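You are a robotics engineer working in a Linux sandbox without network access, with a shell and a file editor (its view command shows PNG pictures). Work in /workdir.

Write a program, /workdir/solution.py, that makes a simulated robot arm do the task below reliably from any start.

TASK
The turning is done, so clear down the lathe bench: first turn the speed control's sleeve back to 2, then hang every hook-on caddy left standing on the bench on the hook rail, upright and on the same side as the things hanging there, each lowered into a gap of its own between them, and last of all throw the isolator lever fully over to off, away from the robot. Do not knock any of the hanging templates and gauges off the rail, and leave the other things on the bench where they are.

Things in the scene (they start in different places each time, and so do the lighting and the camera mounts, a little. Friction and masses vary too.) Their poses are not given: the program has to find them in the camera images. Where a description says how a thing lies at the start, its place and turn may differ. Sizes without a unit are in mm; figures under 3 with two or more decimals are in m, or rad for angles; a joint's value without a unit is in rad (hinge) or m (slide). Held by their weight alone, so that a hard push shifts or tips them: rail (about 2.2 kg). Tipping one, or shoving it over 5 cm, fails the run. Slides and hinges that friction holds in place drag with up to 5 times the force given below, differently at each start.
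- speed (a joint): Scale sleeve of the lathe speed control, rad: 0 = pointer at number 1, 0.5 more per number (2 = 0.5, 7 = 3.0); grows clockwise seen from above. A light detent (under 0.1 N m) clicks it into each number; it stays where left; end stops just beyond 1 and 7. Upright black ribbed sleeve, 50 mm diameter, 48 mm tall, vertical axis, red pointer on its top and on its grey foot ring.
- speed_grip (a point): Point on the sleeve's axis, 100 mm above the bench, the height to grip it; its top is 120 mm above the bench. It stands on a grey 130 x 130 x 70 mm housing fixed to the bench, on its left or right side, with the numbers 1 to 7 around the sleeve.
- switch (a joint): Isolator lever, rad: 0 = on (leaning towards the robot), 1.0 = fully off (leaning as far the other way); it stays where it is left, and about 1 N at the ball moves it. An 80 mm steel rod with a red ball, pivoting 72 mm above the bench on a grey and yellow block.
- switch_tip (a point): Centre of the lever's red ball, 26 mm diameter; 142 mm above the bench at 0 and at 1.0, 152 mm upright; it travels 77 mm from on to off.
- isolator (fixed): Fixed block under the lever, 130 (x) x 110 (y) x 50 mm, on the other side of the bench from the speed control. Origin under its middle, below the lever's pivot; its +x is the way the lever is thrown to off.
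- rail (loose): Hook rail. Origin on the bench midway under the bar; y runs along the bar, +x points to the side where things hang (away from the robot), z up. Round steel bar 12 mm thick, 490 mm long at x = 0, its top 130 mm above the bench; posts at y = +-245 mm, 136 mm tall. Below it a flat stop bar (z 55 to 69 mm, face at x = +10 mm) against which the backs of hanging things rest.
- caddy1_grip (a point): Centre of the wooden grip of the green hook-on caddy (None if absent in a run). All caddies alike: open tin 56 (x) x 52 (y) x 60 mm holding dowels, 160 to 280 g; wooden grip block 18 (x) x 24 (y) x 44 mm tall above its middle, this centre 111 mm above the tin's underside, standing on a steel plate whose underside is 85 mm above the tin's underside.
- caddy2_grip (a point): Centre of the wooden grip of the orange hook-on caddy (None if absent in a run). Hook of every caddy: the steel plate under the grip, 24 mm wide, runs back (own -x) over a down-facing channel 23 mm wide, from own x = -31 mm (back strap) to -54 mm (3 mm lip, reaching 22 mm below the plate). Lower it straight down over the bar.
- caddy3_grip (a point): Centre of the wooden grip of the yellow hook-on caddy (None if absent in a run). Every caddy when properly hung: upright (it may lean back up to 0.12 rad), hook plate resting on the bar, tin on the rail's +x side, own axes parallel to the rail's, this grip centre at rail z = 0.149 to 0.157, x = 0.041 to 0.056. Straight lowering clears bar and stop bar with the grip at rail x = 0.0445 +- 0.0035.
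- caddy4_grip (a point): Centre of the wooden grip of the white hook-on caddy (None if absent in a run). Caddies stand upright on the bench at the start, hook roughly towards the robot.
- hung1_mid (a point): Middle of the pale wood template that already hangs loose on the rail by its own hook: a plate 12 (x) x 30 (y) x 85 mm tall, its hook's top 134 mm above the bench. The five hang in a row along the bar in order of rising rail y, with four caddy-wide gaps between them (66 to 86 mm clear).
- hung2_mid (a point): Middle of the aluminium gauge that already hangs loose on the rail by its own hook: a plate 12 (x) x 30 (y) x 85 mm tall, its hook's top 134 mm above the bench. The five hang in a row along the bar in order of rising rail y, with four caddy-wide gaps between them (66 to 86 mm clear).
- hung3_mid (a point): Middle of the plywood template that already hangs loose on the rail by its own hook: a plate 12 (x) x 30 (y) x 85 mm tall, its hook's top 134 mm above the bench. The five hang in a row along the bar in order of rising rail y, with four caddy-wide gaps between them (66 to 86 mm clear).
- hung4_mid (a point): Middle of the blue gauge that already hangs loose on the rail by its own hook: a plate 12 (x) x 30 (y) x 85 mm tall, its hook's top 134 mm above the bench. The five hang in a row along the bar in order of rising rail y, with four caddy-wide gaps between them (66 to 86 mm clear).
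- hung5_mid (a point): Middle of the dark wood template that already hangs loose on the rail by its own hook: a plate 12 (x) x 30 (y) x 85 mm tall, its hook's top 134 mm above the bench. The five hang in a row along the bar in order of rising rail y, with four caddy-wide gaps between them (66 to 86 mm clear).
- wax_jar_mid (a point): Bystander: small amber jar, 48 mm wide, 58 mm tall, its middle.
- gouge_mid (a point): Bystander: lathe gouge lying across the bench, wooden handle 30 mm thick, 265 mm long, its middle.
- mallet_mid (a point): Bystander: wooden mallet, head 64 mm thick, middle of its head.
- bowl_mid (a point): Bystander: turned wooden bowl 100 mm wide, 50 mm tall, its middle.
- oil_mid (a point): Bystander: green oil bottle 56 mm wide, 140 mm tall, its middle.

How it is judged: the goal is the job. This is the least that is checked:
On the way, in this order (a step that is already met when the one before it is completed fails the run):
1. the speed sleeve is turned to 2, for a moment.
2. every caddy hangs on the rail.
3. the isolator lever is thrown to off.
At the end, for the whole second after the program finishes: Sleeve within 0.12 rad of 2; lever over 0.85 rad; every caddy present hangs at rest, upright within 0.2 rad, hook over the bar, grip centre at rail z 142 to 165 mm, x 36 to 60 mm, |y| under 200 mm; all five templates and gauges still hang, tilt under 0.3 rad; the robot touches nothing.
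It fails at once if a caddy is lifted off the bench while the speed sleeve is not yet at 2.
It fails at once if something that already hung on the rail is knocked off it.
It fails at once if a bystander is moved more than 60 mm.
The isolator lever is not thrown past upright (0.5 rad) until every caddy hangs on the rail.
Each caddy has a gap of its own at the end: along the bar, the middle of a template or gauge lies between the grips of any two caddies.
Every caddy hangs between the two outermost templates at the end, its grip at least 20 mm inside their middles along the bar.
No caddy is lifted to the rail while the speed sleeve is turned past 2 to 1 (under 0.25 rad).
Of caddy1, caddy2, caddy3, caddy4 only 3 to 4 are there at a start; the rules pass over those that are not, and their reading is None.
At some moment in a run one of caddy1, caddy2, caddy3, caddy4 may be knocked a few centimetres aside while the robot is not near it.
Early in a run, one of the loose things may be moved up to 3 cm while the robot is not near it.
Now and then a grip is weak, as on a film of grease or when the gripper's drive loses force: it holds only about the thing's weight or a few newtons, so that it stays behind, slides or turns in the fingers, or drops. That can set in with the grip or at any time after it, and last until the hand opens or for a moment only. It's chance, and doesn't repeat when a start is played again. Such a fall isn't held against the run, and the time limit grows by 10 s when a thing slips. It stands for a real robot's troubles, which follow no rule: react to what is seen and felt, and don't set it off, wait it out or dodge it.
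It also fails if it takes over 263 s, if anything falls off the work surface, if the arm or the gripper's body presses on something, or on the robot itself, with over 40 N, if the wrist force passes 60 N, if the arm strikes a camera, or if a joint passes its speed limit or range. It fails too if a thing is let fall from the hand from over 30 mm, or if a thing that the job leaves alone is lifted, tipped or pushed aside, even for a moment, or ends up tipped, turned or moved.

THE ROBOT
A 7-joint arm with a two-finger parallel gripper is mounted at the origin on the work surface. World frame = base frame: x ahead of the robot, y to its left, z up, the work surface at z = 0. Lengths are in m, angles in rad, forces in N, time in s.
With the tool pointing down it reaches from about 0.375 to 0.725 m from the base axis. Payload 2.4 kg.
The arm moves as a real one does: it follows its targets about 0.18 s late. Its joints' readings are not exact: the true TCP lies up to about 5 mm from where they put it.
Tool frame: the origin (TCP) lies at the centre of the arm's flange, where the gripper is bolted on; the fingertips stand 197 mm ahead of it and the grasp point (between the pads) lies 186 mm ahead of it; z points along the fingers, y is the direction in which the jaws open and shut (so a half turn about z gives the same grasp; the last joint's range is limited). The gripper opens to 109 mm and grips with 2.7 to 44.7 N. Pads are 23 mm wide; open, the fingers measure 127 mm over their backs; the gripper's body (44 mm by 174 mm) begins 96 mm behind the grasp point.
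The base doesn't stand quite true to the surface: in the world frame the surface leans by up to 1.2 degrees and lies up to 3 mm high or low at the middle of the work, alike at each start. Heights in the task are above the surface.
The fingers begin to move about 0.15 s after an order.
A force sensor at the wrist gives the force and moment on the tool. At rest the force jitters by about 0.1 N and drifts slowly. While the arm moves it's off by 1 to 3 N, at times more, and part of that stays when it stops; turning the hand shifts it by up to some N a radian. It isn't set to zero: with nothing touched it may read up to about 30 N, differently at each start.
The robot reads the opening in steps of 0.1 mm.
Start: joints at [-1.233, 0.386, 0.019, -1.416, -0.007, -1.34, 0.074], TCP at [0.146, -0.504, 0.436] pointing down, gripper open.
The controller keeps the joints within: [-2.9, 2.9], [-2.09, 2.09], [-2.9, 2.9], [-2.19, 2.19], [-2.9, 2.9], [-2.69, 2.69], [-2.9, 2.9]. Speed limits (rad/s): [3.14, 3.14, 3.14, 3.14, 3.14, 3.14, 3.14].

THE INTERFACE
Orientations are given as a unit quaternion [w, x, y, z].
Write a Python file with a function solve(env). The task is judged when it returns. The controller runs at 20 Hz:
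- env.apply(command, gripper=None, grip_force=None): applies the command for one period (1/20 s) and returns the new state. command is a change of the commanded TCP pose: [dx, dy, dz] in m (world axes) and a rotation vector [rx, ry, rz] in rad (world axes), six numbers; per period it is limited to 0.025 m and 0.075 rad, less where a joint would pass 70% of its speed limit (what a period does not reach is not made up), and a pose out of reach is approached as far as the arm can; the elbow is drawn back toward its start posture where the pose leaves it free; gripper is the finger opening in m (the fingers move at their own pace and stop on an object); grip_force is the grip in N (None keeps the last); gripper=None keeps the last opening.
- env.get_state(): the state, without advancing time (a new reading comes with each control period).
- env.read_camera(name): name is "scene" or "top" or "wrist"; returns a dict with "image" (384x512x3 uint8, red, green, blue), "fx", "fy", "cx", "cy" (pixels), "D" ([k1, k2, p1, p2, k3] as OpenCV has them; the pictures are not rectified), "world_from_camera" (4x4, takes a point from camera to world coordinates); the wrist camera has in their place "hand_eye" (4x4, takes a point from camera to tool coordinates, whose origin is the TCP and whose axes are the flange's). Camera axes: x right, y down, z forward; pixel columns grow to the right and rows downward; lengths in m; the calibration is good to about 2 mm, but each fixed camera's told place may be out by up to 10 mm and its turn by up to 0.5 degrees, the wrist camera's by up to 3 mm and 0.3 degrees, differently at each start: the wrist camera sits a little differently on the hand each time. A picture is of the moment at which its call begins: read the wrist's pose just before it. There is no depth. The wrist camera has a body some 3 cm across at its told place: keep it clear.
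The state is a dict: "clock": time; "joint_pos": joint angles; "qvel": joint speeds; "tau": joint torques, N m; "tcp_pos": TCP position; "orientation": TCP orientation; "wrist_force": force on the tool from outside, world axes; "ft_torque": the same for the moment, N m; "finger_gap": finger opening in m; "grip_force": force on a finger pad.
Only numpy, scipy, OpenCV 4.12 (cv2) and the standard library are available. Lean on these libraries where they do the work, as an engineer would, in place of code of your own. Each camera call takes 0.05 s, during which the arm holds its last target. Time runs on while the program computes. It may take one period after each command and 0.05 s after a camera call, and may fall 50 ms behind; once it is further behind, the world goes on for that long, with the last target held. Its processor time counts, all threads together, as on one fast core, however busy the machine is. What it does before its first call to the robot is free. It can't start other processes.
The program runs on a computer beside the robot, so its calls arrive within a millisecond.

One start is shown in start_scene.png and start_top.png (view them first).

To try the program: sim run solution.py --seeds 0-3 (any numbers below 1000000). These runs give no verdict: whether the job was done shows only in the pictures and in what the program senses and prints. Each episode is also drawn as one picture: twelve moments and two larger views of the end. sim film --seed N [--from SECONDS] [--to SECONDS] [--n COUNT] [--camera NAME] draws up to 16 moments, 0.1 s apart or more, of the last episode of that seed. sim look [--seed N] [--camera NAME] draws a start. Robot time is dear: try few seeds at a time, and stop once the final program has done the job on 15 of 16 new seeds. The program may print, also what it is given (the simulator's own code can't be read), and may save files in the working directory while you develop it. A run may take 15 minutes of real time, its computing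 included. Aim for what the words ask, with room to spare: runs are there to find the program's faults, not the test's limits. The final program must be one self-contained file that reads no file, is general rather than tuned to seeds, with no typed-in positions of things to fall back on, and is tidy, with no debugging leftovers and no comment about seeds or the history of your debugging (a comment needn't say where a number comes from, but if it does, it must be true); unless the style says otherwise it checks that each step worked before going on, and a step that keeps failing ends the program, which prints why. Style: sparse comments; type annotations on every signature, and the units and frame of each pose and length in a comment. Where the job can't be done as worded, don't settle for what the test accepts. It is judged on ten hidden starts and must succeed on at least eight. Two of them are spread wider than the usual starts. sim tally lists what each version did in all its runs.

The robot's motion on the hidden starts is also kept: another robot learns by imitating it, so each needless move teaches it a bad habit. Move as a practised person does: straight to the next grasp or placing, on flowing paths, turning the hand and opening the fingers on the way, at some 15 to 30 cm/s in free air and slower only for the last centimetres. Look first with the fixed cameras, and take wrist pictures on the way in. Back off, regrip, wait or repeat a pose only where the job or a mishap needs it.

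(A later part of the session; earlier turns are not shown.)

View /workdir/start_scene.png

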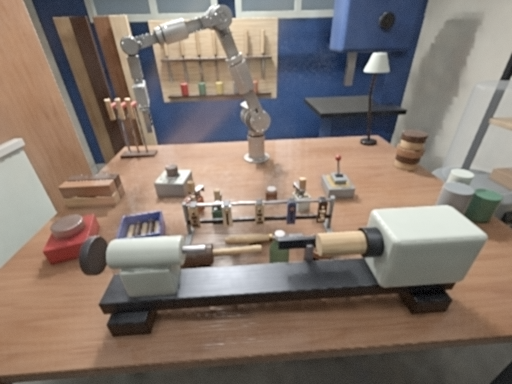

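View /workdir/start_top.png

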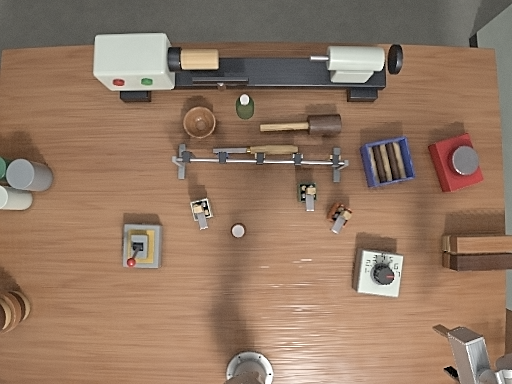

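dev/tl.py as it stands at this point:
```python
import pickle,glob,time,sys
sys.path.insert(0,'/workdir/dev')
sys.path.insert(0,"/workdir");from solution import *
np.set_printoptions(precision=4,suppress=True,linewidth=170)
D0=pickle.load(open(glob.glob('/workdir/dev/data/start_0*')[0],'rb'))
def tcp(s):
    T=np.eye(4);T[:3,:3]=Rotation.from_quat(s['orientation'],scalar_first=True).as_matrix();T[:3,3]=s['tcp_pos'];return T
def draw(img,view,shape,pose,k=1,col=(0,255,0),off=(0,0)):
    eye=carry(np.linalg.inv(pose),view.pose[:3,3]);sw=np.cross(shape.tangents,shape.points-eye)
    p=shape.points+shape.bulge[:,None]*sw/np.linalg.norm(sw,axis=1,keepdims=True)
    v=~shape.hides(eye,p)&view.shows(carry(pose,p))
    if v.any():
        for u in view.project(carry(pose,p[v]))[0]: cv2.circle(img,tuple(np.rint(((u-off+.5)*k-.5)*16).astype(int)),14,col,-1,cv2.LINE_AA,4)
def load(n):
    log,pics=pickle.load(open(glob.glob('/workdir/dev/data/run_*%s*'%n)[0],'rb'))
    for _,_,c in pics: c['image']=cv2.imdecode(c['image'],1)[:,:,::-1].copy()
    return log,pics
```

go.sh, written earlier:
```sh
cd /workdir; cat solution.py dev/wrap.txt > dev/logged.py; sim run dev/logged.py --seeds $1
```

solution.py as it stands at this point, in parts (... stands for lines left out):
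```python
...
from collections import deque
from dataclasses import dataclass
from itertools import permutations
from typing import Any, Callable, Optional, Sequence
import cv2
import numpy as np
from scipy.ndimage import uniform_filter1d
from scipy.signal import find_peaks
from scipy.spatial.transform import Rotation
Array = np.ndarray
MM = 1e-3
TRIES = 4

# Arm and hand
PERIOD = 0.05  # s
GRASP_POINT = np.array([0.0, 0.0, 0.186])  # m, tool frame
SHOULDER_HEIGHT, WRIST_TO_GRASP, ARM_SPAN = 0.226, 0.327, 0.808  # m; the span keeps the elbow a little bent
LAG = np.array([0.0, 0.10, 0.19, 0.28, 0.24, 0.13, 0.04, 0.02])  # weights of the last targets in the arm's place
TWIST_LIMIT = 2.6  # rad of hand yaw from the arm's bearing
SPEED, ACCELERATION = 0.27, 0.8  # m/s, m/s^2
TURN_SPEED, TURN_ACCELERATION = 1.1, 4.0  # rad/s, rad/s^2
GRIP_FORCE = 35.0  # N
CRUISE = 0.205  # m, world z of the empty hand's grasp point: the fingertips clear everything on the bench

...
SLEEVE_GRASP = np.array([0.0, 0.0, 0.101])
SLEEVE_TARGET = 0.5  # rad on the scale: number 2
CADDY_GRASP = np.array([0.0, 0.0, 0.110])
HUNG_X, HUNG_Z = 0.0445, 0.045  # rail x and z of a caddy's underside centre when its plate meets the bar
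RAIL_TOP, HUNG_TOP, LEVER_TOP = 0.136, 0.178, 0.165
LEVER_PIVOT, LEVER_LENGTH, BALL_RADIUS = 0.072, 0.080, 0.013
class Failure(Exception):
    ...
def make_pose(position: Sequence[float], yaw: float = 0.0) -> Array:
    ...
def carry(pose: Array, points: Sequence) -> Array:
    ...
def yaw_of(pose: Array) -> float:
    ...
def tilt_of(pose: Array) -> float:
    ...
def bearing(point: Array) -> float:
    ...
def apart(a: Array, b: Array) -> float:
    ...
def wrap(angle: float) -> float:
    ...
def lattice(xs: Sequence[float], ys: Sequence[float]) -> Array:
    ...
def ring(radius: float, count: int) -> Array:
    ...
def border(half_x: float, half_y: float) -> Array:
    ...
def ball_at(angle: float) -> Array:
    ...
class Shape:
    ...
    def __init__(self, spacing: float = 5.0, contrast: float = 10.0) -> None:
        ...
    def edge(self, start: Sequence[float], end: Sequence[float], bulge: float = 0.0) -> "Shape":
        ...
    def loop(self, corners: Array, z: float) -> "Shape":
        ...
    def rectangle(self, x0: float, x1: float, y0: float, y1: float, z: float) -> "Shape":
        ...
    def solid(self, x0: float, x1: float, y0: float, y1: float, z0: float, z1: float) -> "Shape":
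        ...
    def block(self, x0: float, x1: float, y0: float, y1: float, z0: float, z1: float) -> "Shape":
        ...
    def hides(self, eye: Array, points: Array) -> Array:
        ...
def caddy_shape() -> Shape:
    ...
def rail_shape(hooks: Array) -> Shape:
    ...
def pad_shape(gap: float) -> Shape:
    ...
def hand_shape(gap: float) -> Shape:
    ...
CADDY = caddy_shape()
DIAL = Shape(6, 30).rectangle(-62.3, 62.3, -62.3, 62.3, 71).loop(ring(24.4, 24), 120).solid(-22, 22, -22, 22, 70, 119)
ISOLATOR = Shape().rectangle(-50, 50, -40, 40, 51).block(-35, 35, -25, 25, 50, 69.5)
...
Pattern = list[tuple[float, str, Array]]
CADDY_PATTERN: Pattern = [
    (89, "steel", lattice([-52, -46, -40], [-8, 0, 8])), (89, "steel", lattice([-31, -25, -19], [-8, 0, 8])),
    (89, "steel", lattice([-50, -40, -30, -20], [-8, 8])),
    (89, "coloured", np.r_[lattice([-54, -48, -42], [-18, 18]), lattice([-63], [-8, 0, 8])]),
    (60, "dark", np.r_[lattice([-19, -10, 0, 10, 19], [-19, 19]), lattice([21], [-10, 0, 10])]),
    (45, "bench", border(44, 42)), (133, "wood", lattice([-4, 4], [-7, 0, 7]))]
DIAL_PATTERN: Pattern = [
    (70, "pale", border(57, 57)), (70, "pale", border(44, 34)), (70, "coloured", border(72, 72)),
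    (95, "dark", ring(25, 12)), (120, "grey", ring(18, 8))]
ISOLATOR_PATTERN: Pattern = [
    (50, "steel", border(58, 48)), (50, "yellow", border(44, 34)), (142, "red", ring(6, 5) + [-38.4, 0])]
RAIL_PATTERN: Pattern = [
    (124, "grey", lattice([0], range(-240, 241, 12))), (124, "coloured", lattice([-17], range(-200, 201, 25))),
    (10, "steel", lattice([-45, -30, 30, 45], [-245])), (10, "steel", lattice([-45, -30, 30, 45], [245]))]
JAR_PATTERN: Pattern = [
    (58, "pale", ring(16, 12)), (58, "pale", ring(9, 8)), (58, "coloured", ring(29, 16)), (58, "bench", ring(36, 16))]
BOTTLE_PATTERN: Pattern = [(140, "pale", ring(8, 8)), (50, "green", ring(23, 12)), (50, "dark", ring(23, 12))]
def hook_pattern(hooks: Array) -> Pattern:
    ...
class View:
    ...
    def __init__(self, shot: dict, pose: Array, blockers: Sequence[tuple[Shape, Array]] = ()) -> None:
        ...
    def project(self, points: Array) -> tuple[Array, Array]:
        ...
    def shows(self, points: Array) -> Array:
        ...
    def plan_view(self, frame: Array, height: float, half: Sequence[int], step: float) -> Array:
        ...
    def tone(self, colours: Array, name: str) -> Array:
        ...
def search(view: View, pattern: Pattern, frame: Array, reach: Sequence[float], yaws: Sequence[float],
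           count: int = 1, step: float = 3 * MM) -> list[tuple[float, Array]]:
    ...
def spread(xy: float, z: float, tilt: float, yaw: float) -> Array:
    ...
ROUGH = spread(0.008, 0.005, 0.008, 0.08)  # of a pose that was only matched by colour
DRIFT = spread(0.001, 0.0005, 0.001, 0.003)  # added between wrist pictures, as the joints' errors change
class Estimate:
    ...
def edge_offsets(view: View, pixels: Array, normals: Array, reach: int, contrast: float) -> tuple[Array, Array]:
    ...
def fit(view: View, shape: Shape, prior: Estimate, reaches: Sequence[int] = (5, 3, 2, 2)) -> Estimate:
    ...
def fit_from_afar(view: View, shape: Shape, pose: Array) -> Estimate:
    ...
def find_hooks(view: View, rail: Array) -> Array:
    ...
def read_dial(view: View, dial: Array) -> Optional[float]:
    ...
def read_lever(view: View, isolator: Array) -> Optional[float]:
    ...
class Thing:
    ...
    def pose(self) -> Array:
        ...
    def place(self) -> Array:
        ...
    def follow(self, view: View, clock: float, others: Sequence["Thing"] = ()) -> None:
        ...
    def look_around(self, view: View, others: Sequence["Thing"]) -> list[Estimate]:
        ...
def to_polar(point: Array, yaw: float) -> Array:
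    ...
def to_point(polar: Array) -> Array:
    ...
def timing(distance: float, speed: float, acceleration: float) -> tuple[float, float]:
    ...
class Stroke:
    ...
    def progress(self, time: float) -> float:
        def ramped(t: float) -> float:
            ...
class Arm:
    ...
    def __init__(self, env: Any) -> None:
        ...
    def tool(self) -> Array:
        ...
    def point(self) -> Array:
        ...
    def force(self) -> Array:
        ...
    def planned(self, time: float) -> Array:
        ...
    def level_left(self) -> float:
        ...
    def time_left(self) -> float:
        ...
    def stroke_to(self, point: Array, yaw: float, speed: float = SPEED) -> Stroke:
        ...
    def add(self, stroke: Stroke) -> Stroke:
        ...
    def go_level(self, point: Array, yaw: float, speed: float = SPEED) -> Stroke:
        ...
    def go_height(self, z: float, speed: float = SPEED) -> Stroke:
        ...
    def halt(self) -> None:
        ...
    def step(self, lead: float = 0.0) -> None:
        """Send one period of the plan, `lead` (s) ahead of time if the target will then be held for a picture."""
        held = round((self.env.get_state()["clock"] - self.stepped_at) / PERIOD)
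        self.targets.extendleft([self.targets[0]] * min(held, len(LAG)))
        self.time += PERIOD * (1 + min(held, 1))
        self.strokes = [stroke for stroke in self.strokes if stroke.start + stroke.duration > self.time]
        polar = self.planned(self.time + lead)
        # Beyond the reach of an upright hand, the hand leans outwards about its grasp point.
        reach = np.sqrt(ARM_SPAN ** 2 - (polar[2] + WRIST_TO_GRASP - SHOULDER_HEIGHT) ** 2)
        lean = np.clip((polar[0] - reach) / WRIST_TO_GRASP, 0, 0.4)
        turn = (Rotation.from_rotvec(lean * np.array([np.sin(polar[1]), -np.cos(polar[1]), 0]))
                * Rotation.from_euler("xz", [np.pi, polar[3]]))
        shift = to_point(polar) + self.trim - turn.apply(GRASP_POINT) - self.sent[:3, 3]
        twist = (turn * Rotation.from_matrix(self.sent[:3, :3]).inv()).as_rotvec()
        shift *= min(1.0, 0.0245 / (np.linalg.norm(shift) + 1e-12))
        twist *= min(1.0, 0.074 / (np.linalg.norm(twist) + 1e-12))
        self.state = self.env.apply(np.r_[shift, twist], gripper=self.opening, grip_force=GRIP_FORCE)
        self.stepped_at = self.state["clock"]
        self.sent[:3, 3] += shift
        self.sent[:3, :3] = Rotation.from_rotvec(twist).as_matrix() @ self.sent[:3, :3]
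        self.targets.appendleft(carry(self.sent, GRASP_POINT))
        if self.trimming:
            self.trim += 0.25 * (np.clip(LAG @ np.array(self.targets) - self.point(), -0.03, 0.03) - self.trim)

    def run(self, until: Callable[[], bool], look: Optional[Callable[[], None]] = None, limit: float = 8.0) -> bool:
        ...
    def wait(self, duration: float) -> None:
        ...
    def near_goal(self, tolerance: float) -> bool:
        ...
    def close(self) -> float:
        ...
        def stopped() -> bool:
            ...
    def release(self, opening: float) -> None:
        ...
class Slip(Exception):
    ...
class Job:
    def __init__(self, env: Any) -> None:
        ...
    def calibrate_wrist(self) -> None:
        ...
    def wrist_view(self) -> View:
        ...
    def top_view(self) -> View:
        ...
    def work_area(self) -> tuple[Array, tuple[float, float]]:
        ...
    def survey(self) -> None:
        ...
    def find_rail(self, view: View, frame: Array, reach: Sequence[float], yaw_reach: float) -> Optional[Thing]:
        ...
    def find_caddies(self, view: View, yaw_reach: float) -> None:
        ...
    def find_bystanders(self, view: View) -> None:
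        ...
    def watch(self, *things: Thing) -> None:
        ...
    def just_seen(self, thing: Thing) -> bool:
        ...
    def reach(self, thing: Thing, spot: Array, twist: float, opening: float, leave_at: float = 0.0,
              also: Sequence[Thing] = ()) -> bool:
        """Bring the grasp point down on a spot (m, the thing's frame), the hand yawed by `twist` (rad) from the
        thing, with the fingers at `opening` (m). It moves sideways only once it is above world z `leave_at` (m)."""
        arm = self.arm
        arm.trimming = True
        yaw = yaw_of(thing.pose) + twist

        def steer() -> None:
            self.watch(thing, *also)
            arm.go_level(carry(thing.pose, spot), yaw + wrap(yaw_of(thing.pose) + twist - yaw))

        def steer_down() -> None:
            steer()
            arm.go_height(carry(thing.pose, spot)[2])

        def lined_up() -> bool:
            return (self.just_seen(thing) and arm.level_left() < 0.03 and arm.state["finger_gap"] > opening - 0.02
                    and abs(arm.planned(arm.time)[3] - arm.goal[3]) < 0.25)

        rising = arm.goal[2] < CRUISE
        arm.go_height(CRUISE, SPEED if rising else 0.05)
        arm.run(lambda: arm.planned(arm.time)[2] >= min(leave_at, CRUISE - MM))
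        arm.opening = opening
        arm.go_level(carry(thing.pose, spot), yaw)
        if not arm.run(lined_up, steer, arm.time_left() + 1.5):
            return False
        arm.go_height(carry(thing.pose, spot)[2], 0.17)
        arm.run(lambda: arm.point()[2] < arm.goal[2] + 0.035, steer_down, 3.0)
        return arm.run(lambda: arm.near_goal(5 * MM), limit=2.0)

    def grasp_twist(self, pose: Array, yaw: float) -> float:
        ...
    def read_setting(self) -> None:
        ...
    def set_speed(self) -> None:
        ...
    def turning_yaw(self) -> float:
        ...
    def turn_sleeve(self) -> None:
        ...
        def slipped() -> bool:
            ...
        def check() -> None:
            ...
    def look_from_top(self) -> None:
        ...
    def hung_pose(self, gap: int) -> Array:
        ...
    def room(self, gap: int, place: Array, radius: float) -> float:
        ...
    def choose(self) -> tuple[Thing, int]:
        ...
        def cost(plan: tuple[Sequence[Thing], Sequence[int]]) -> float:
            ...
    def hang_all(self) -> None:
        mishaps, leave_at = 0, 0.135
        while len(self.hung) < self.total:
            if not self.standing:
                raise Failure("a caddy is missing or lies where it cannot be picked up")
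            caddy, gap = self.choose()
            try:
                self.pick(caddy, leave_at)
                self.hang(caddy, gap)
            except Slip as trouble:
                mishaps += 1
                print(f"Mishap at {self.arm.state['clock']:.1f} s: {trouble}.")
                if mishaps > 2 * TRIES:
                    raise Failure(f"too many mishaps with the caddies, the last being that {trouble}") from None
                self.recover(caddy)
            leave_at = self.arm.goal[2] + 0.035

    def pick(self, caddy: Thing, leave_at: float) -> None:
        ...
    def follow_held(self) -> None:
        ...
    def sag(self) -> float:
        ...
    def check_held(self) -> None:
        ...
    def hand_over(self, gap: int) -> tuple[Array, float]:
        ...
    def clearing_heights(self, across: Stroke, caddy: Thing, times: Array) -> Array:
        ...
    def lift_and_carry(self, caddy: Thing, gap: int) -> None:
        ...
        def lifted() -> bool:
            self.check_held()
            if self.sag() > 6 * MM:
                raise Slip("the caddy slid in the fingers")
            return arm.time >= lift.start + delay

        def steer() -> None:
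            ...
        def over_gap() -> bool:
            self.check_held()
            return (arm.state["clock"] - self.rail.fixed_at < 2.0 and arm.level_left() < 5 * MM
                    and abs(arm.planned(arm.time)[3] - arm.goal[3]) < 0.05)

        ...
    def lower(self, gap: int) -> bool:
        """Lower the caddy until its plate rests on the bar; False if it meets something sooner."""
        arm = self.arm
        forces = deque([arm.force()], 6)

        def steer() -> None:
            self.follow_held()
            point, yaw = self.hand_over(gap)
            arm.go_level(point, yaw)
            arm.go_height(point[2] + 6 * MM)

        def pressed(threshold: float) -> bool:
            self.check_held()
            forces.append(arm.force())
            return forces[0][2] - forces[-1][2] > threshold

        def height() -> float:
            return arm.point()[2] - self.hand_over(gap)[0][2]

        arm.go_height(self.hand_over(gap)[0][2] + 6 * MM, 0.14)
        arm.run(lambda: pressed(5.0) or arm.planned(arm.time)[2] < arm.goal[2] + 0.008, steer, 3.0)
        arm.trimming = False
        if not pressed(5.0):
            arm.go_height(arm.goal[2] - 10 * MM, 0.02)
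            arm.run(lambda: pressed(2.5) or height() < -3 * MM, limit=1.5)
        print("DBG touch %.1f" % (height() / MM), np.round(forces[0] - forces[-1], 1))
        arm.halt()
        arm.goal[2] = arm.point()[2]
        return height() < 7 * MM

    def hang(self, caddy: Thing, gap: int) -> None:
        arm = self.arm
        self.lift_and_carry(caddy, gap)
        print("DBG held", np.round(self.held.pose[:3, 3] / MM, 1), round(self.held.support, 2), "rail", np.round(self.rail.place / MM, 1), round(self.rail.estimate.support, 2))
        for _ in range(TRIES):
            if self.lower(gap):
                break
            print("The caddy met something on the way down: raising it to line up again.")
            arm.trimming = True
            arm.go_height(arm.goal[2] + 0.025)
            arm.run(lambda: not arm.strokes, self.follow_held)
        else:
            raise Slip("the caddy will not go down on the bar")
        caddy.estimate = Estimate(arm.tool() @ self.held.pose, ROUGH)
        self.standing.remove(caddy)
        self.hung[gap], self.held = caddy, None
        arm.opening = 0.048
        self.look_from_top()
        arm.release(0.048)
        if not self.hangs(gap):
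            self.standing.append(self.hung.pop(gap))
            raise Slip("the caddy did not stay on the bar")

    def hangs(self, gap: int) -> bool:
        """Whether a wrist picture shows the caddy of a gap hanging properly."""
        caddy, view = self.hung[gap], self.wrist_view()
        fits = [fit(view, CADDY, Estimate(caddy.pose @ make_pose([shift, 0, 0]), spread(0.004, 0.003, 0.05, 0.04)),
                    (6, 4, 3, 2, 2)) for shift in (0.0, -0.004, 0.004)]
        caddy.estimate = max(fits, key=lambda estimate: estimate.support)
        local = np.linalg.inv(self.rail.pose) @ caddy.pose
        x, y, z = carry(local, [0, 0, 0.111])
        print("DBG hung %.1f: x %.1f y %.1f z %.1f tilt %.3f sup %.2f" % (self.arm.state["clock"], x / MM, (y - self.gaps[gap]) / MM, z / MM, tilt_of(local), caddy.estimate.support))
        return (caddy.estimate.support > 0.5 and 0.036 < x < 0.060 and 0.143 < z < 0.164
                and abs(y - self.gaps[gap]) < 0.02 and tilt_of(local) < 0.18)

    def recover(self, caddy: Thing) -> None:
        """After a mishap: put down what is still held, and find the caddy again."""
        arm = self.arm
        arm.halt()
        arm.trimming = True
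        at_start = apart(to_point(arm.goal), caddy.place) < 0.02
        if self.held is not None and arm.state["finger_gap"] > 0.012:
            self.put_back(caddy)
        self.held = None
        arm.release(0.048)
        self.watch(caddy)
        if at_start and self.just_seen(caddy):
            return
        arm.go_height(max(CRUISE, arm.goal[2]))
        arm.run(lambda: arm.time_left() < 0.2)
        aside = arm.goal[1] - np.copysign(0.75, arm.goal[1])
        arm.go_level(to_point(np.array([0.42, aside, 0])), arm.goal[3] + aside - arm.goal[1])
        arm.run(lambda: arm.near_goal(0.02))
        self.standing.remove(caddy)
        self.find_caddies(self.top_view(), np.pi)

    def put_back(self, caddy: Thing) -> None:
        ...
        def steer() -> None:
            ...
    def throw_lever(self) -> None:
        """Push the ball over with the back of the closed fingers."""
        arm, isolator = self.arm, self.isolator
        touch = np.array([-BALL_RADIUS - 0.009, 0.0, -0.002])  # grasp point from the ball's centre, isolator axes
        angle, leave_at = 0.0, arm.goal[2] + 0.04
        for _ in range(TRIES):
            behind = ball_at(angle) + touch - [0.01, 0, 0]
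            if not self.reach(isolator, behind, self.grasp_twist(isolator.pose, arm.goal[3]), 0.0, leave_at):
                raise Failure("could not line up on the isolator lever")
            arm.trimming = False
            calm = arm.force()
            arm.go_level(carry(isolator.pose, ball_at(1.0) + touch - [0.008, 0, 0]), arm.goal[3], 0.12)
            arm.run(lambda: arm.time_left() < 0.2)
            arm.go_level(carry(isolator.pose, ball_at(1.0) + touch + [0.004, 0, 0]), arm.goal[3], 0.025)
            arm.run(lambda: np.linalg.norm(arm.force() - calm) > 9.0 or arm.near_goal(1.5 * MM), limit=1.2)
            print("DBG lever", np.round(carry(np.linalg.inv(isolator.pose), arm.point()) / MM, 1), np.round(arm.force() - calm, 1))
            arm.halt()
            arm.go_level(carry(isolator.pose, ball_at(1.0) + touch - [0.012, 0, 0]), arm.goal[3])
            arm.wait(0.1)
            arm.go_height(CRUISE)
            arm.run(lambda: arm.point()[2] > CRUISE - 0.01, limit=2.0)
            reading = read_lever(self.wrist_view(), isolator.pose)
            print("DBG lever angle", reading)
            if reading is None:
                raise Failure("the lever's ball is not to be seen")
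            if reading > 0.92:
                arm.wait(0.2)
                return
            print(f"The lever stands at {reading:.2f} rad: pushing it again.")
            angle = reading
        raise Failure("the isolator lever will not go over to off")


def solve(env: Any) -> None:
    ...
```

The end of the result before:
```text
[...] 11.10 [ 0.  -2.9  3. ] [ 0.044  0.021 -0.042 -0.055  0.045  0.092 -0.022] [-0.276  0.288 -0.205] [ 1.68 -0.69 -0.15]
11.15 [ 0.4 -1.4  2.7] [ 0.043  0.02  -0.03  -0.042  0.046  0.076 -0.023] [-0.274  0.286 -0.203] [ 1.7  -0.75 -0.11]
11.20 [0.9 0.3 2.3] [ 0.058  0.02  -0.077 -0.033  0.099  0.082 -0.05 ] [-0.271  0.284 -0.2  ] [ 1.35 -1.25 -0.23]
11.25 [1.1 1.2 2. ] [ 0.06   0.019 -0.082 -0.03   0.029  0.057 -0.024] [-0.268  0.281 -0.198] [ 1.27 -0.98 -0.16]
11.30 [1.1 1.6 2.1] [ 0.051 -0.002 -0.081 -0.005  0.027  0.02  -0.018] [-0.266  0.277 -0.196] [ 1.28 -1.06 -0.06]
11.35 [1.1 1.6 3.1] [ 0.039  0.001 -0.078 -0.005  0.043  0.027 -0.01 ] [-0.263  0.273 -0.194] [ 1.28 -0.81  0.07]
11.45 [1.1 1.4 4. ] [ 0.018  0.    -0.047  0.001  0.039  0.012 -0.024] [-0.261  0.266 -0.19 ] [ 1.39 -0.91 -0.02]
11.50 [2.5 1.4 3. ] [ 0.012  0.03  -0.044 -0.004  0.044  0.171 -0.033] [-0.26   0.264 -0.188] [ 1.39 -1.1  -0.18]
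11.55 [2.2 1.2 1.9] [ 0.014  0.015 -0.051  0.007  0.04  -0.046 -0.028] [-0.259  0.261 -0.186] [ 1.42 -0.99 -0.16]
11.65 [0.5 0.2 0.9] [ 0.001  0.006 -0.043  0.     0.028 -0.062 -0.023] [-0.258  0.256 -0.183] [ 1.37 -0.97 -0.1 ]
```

```bash
cd /workdir; cat > dev/ed.py <<'E'
s=open('/workdir/solution.py').read()
def rep(a,b):
    global s
    assert s.count(a)==1,(s.count(a),a); s=s.replace(a,b)
def between(a,b,new):
    global s
    assert s.count(a)==1,(s.count(a),a); i=s.index(a); j=s.index(b,i); s=s[:i]+new+s[j:]
def save(): open('/workdir/solution.py','w').write(s)
E
cd dev; python3 - <<'E'
from ed import *
rep("LAG = np.array([0.0, 0.10, 0.19, 0.28, 0.24, 0.13, 0.04, 0.02])","LAG = np.array([0.0, 0.08, 0.17, 0.26, 0.24, 0.14, 0.07, 0.04])")
rep('''        if self.trimming:
            self.trim += 0.25 *''','''        if self.trimming:  # slowly: joint friction makes brief errors that a quick loop would only enlarge
            self.trim += 0.02 *''')
rep('''        return arm.run(lambda: arm.near_goal(5 * MM), limit=2.0)''','''        return arm.run(lambda: arm.near_goal(9 * MM), limit=2.0)''')
rep('''        arm.release(0.048)
        if not self.hangs(gap):
''','''        arm.release(0.048)
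        arm.go_height(CRUISE)
        arm.run(lambda: arm.planned(arm.time)[2] > CRUISE - 0.025)
        if not arm.run(lambda: self.hangs(gap), limit=0.6):
''')
rep('''        caddy.estimate = max(fits, key=lambda estimate: estimate.support)
        local = np.linalg.inv(self.rail.pose) @ caddy.pose
''','''        found = max(fits, key=lambda estimate: estimate.support)
        local = np.linalg.inv(self.rail.pose) @ found.pose
''')
rep("tilt_of(local), caddy.estimate.support))","tilt_of(local), found.support))")
rep("return (caddy.estimate.support > 0.5 and","return (found.support > 0.5 and")
rep("            leave_at = self.arm.goal[2] + 0.035\n","            leave_at = min(self.arm.point()[2] + 0.045, CRUISE - 0.015)\n")
rep("angle, leave_at = 0.0, arm.goal[2] + 0.04","angle, leave_at = 0.0, CRUISE - 0.015")
rep('''            self.check_held()
            forces.append(arm.force())
''','''            self.check_held()
            errs.append(np.r_[(arm.point() - self.hand_over(gap)[0]) @ self.rail.pose[:3, :3]] / MM)  # DBG
            forces.append(arm.force())
''')
rep('''        forces = deque([arm.force()], 6)
''','''        forces = deque([arm.force()], 6)
        errs = []  # DBG
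''')
rep('''        print("DBG touch %.1f" % (height() / MM), np.round(forces[0] - forces[-1], 1))''','''        print("DBG touch %.1f" % (height() / MM), np.round(forces[0] - forces[-1], 1), "y", [round(f([e[1] for e in errs if e[2] < 85]), 1) for f in (np.min, np.max)], "x", [round(f([e[0] for e in errs if e[2] < 28]), 1) for f in (np.min, np.max)], "q3 %.2f" % arm.state["joint_pos"][2])''')
save()
E
sed -i 's/^_solve = solve/_solve = solve\nnp.set_printoptions(legacy="1.25",suppress=True)/' wrap.txt; cd ..; bash dev/go.sh 1-3; sim tally
```

```text
seed 1: ran (31.67 s, 0.27 s of it while the program computed)
  peaks (forces smoothed over 0.04 s; joint_speed as a share of its limit): {'wrist_N': 14.06, 'joint_speed': 0.37}
  printed:
    DBG held [ -1.6   0.1 296.8] 0.84 rail [634.5  21.1  -5.5] 0.59
    DBG touch -1.0 [-0.2 -1.   2.8] y [-5.8, 3.4] x [-1.3, 0.8] q3 0.27
    DBG hung 11.9: x 47.2 y 4.6 z 151.9 tilt 0.041 sup 0.54
    Mishap at 14.5 s: the caddy left the fingers.
    DBG held [ -2.4  -0.6 296.2] 0.81 rail [633.2  21.3  -6.4] 0.68
    DBG touch 0.3 [ 0.4 -0.9  3.3] y [-1.4, 0.6] x [-0.5, -0.1] q3 0.13
    DBG hung 19.6: x 47.5 y 1.3 z 153.6 tilt 0.044 sup 0.52
    DBG held [ -0.3  -0.7 296.8] 0.82 rail [632.2  22.   -6. ] 0.78
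    DBG touch -0.9 [-0.3  0.7  5.2] y [-1.6, 0.9] x [-0.2, 0.2] q3 0.12
    DBG hung 25.4: x 47.3 y 1.0 z 153.7 tilt 0.055 sup 0.52
    DBG lever [ 17.1  -3.5 139.8] [-1.5 -9.   0.3]
    DBG lever angle 1.0100000000000002
    Done: speed at 2, 3 caddies hung, isolator off.
    /workdir/dev/data/run_20505080.pkl clock 30.2
seed 2: ran (32.27 s, 0.42 s of it while the program computed)
  peaks (forces smoothed over 0.04 s; joint_speed as a share of its limit): {'wrist_N': 20.48, 'joint_speed': 0.45}
  printed:
    DBG held [ -2.9   0.5 295.3] 0.93 rail [587.   36.7  -7. ] 0.62
    DBG touch -0.2 [-0.8 -0.   2.7] y [-1.3, 1.5] x [-0.1, 0.2] q3 0.18
    DBG hung 14.6: x 44.6 y -0.7 z 153.0 tilt 0.012 sup 0.59
    DBG held [ -2.2  -0.5 295.4] 0.84 rail [589.   37.1 -11.8] 0.76
    DBG touch 2.6 [-1.2 -0.5  6.1] y [-1.6, 0.5] x [0.1, 0.4] q3 0.04
    DBG hung 20.5: x 50.2 y -0.0 z 154.4 tilt 0.098 sup 0.64
    DBG held [ -1.   -0.3 296.1] 0.85 rail [588.8  38.9 -11.6] 0.7
    DBG touch 6.3 [-0.7  1.5  9.4] y [-2.1, -1.1] x [-0.2, 0.1] q3 0.06
    DBG hung 25.6: x 45.4 y -1.1 z 161.6 tilt 0.057 sup 0.46
    DBG hung 25.7: x 47.3 y 0.2 z 161.1 tilt 0.026 sup 0.44
    DBG hung 25.8: x 51.2 y -0.2 z 158.2 tilt 0.098 sup 0.69
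    DBG lever [ 16.5   0.4 139.3] [-3.4 -8.6  0.5]
    DBG lever angle 1.0100000000000002
    Done: speed at 2, 3 caddies hung, isolator off.
    /workdir/dev/data/run_20512893.pkl clock 30.8
seed 3: ran (34.78 s, 0.47 s of it while the program computed)
  peaks (forces smoothed over 0.04 s; joint_speed as a share of its limit): {'wrist_N': 36.75, 'joint_speed': 0.53}
  printed:
    DBG held [ -1.4  -0.2 294.9] 0.85 rail [616.8 111.4 -14.6] 0.59
    DBG touch 12.7 [-1.   3.1 16.5] y [0.6, 2.7] x [0.3, 0.6] q3 0.22
    The caddy met something on the way down: raising it to line up again.
    DBG touch 11.8 [-0.1 -0.2 12.9] y [-2.4, -0.6] x [-0.4, 1.9] q3 0.19
    The caddy met something on the way down: raising it to line up again.
    DBG touch 11.5 [ 0.1 -0.5 13.6] y [-2.0, -0.7] x [-0.7, 2.2] q3 0.17
    The caddy met something on the way down: raising it to line up again.
    DBG touch 11.3 [-0.5  0.7 13.8] y [-2.2, 0.1] x [-0.4, 2.3] q3 0.15
    The caddy met something on the way down: raising it to line up again.
    Mishap at 17.0 s: the caddy will not go down on the bar.
    DBG held [ -2.4  -1.3 296.3] 0.93 rail [617.6 114.5  -9.3] 0.66
    DBG touch 2.5 [ 0.1 -0.5  3.5] y [-3.8, -0.3] x [0.1, 0.5] q3 0.11
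    DBG hung 28.8: x 48.2 y 0.8 z 157.4 tilt 0.013 sup 0.55
    DBG held [ -0.1  -0.5 295.6] 0.93 rail [616.1 130.3 -14.5] 0.65
    Traceback (most recent call last):
      File "/workdir/dev/logged.py", line 1149, in solve
        try: _solve(e)
             ~~~~~~^^^
      File "/workdir/dev/logged.py", line 1129, in solve
        job.hang_all()
        ~~~~~~~~~~~~^^
      File "/workdir/dev/logged.py", line 880, in hang_all
        self.hang(caddy, gap)
        ~~~~~~~~~^^^^^^^^^^^^
      File "/workdir/dev/logged.py", line 1021, in hang
        if self.lower(gap):
           ~~~~~~~~~~^^^^^
      File "/workdir/dev/logged.py", line 1011, in lower
        print("DBG touch %.1f" % (height() / MM), np.round(forces[0] - forces[-1], 1), "y", [round(f([e[1] for e in errs if e[2] < 85]), 1) for f in (np.min, np.max)], "x", [round(f([e[0] for e in errs if e[2] < 28]), 1) for f in (np.min, np.max)], "q3 %.2f" % arm.state["joint_pos"][2])
                                                                                                   ~^^^^^^^^^^^^^^^^^^^^^^^^^^^^^^^^^^^
    ValueError: zero-size array to reduction operation minimum which has no identity
    
    /workdir/dev/data/run_20490305.pkl clock 33.2
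seed 1 drawn, picture: /workdir/pics/film_8_1.png
seed 2 drawn, picture: /workdir/pics/film_8_2.png
seed 3 drawn, picture: /workdir/pics/film_8_3.png
3 run
version 1, dev/probe0.py: 2 runs, on seeds 0-1; peak wrist force 0 N, highest fall 0 mm, largest shift of a thing to be left alone 0 mm
version 2, dev/probe1.py: 1 runs, on seeds 0; peak wrist force 2 N, highest fall 0 mm, largest shift of a thing to be left alone 0 mm
version 3, dev/logged.py: 1 runs, on seeds 0; peak wrist force 9 N, highest fall 0 mm, largest shift of a thing to be left alone 0 mm
version 4, dev/logged.py: 1 runs, on seeds 1; peak wrist force 12 N, highest fall 0 mm, largest shift of a thing to be left alone 0 mm
version 5, dev/logged.py: 3 runs, on seeds 1-3; peak wrist force 37 N, highest fall 0 mm, largest shift of a thing to be left alone 0 mm
The program as it stands hasn't run.
```

```bash
cd /workdir/dev; cat > replay.py <<'E'
from tl import *
class Env:
    def __init__(s,pics): s.p=pics;s.i=0
    def get_state(s): return s.p[s.i][1]
    def read_camera(s,n):
        assert s.p[s.i][0]==n;s.i+=1;return s.p[s.i-1][2]
def setup(n):
    log,pics=load(n);e=Env(pics);j=Job(e)
    tops=[i for i,p in enumerate(pics) if p[0]=='top'];d0=j.dial.place.copy()
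    for i in range(2,tops[1]):
        e.i=i
        if pics[i][1]['finger_gap']>.07: j.watch(j.dial)
    j.top_shift=j.dial.place-d0
    for t in (j.isolator,j.rail,*j.standing): t.pose[:3,3]+=j.top_shift
    e.i=tops[1];j.arm.state=pics[e.i][1];v=j.top_view();j.rail=j.find_rail(v,j.rail.pose,(.05,.05),.15) or j.rail
    return log,pics,e,j,tops
HELD=make_pose([-.001,0,.296],np.pi/2)@np.diag([1,-1,-1,1.])
def rail_views(pics,e,j,i0):
    for i in range(i0,len(pics)):
        if pics[i][0]!='wrist': continue
        e.i=i;v=j.wrist_view();s=pics[i][1]
        if abs(s['finger_gap']-.018)<.002:
            H=HELD if yaw_of(tcp(s))>0 else make_pose([0,0,0],np.pi)@HELD
            v.blockers.append((CADDY,tcp(s)@H))
        yield s,v
if __name__=='__main__':
    log,pics,e,j,tops=setup(sys.argv[1]);a,b=map(float,sys.argv[2:4]);print('shift',j.top_shift,'rail',j.rail.place,j.gaps);c=[]
    for s,v in rail_views(pics,e,j,tops[1]):
        j.rail.follow(v,s['clock'])
        if j.rail.fixed_at==s['clock']: print('%.2f'%s['clock'],(j.rail.place*1e3).round(1),Rotation.from_matrix(j.rail.pose[:3,:3]).as_euler('xyz').round(3),'%.2f seen %.2f'%(j.rail.estimate.support,v.shows(carry(j.rail.pose,j.rail.shape.points)).mean()))
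        if a<=s['clock']<=b:
            im=cv2.resize(v.image[:300,130:330,::-1],None,fx=2.5,fy=2.5,interpolation=cv2.INTER_CUBIC);draw(im,v,j.rail.shape,j.rail.pose,2.5,off=(130,0));cv2.putText(im,'%.2f'%s['clock'],(5,20),0,.7,(0,255,255),2);c.append(im)
    c=c[:8];c+=[c[0]*0]*(-len(c)%4);cv2.imwrite('a.png',np.vstack([np.hstack(c[i:i+4]) for i in range(0,len(c),4)]))
E
python3 replay.py 0305 9.7 12
```

View /workdir/dev/a.png

```text
shift [-0.0022  0.0091 -0.0131] rail [ 0.6167  0.1188 -0.0131] [-0.15   -0.0435  0.0595  0.1575]
9.88 [616.  111.  -12.9] [-0.     0.     0.039] 0.58 seen 0.38
12.33 [616.8 129.9 -15.6] [-0.002  0.001  0.043] 0.62 seen 0.40
12.58 [616.3 130.3 -15.9] [-0.002  0.001  0.043] 0.71 seen 0.31
12.83 [615.5 131.1 -10.9] [0.    0.    0.041] 0.61 seen 0.36
12.98 [615.4 131.5 -10.8] [0.001 0.    0.042] 0.66 seen 0.36
13.23 [615.3 131.  -11.3] [0.001 0.    0.042] 0.68 seen 0.35
13.48 [615.5 131.  -11.6] [0.001 0.001 0.044] 0.71 seen 0.33
13.98 [615.1 131.1 -12.1] [0.002 0.001 0.044] 0.63 seen 0.28
14.23 [615.  131.2 -12.5] [0.002 0.002 0.044] 0.67 seen 0.28
14.38 [614.9 131.4 -12.8] [0.002 0.002 0.044] 0.63 seen 0.27
14.63 [614.7 132.  -13.3] [0.002 0.002 0.044] 0.64 seen 0.28
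14.88 [614.8 134.  -12.4] [-0.002  0.003  0.045] 0.68 seen 0.28
15.13 [614.7 134.  -12.7] [-0.002  0.003  0.045] 0.68 seen 0.28
15.28 [614.7 134.3 -12.9] [-0.003  0.003  0.045] 0.71 seen 0.28
15.78 [614.4 134.  -13.1] [-0.003  0.004  0.045] 0.63 seen 0.29
16.03 [614.3 134.1 -13.4] [-0.003  0.004  0.045] 0.68 seen 0.29
16.18 [614.3 134.  -13.6] [-0.004  0.004  0.045] 0.68 seen 0.28
16.68 [614.  133.9 -13.9] [-0.004  0.005  0.045] 0.62 seen 0.29
16.93 [613.8 133.9 -14.2] [-0.004  0.005  0.044] 0.65 seen 0.29
18.58 [616.7 129.  -16.4] [-0.005  0.005  0.044] 0.63 seen 0.42
18.68 [616.8 128.8 -16.6] [-0.006  0.005  0.044] 0.63 seen 0.42
18.93 [616.8 128.6 -16.7] [-0.006  0.005  0.043] 0.64 seen 0.41
19.18 [617.3 128.  -16.6] [-0.007  0.005  0.042] 0.59 seen 0.37
26.50 [619.6 114.5 -13.8] [-0.008  0.005  0.039] 0.76 seen 0.44
26.75 [618.1 114.8  -9.8] [-0.005  0.004  0.041] 0.75 seen 0.35
27.00 [617.2 115.4 -10.1] [-0.003  0.004  0.043] 0.71 seen 0.32
27.15 [616.5 114.9 -10.5] [-0.004  0.004  0.043] 0.91 seen 0.33
27.40 [616.3 115.  -10.4] [-0.004  0.004  0.043] 0.94 seen 0.37
27.65 [616.4 114.7 -10.6] [-0.004  0.004  0.043] 0.91 seen 0.34
28.80 [616.1 114.2 -11. ] [-0.006  0.004  0.044] 0.90 seen 0.30
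28.95 [616.1 114.2 -10.9] [-0.007  0.005  0.044] 0.86 seen 0.36
29.20 [616.  114.3 -10.6] [-0.007  0.005  0.043] 0.78 seen 0.45
29.45 [615.8 114.  -10.6] [-0.007  0.006  0.043] 0.77 seen 0.47
29.70 [616.2 113.4 -10.5] [-0.007  0.006  0.044] 0.68 seen 0.54
32.25 [616.3 128.5 -15.2] [-0.009  0.006  0.042] 0.63 seen 0.40
32.50 [615.7 129.2 -15.2] [-0.009  0.006  0.043] 0.66 seen 0.33
33.15 [614.2 130.5 -13.9] [-0.007  0.006  0.045] 0.61 seen 0.37
```

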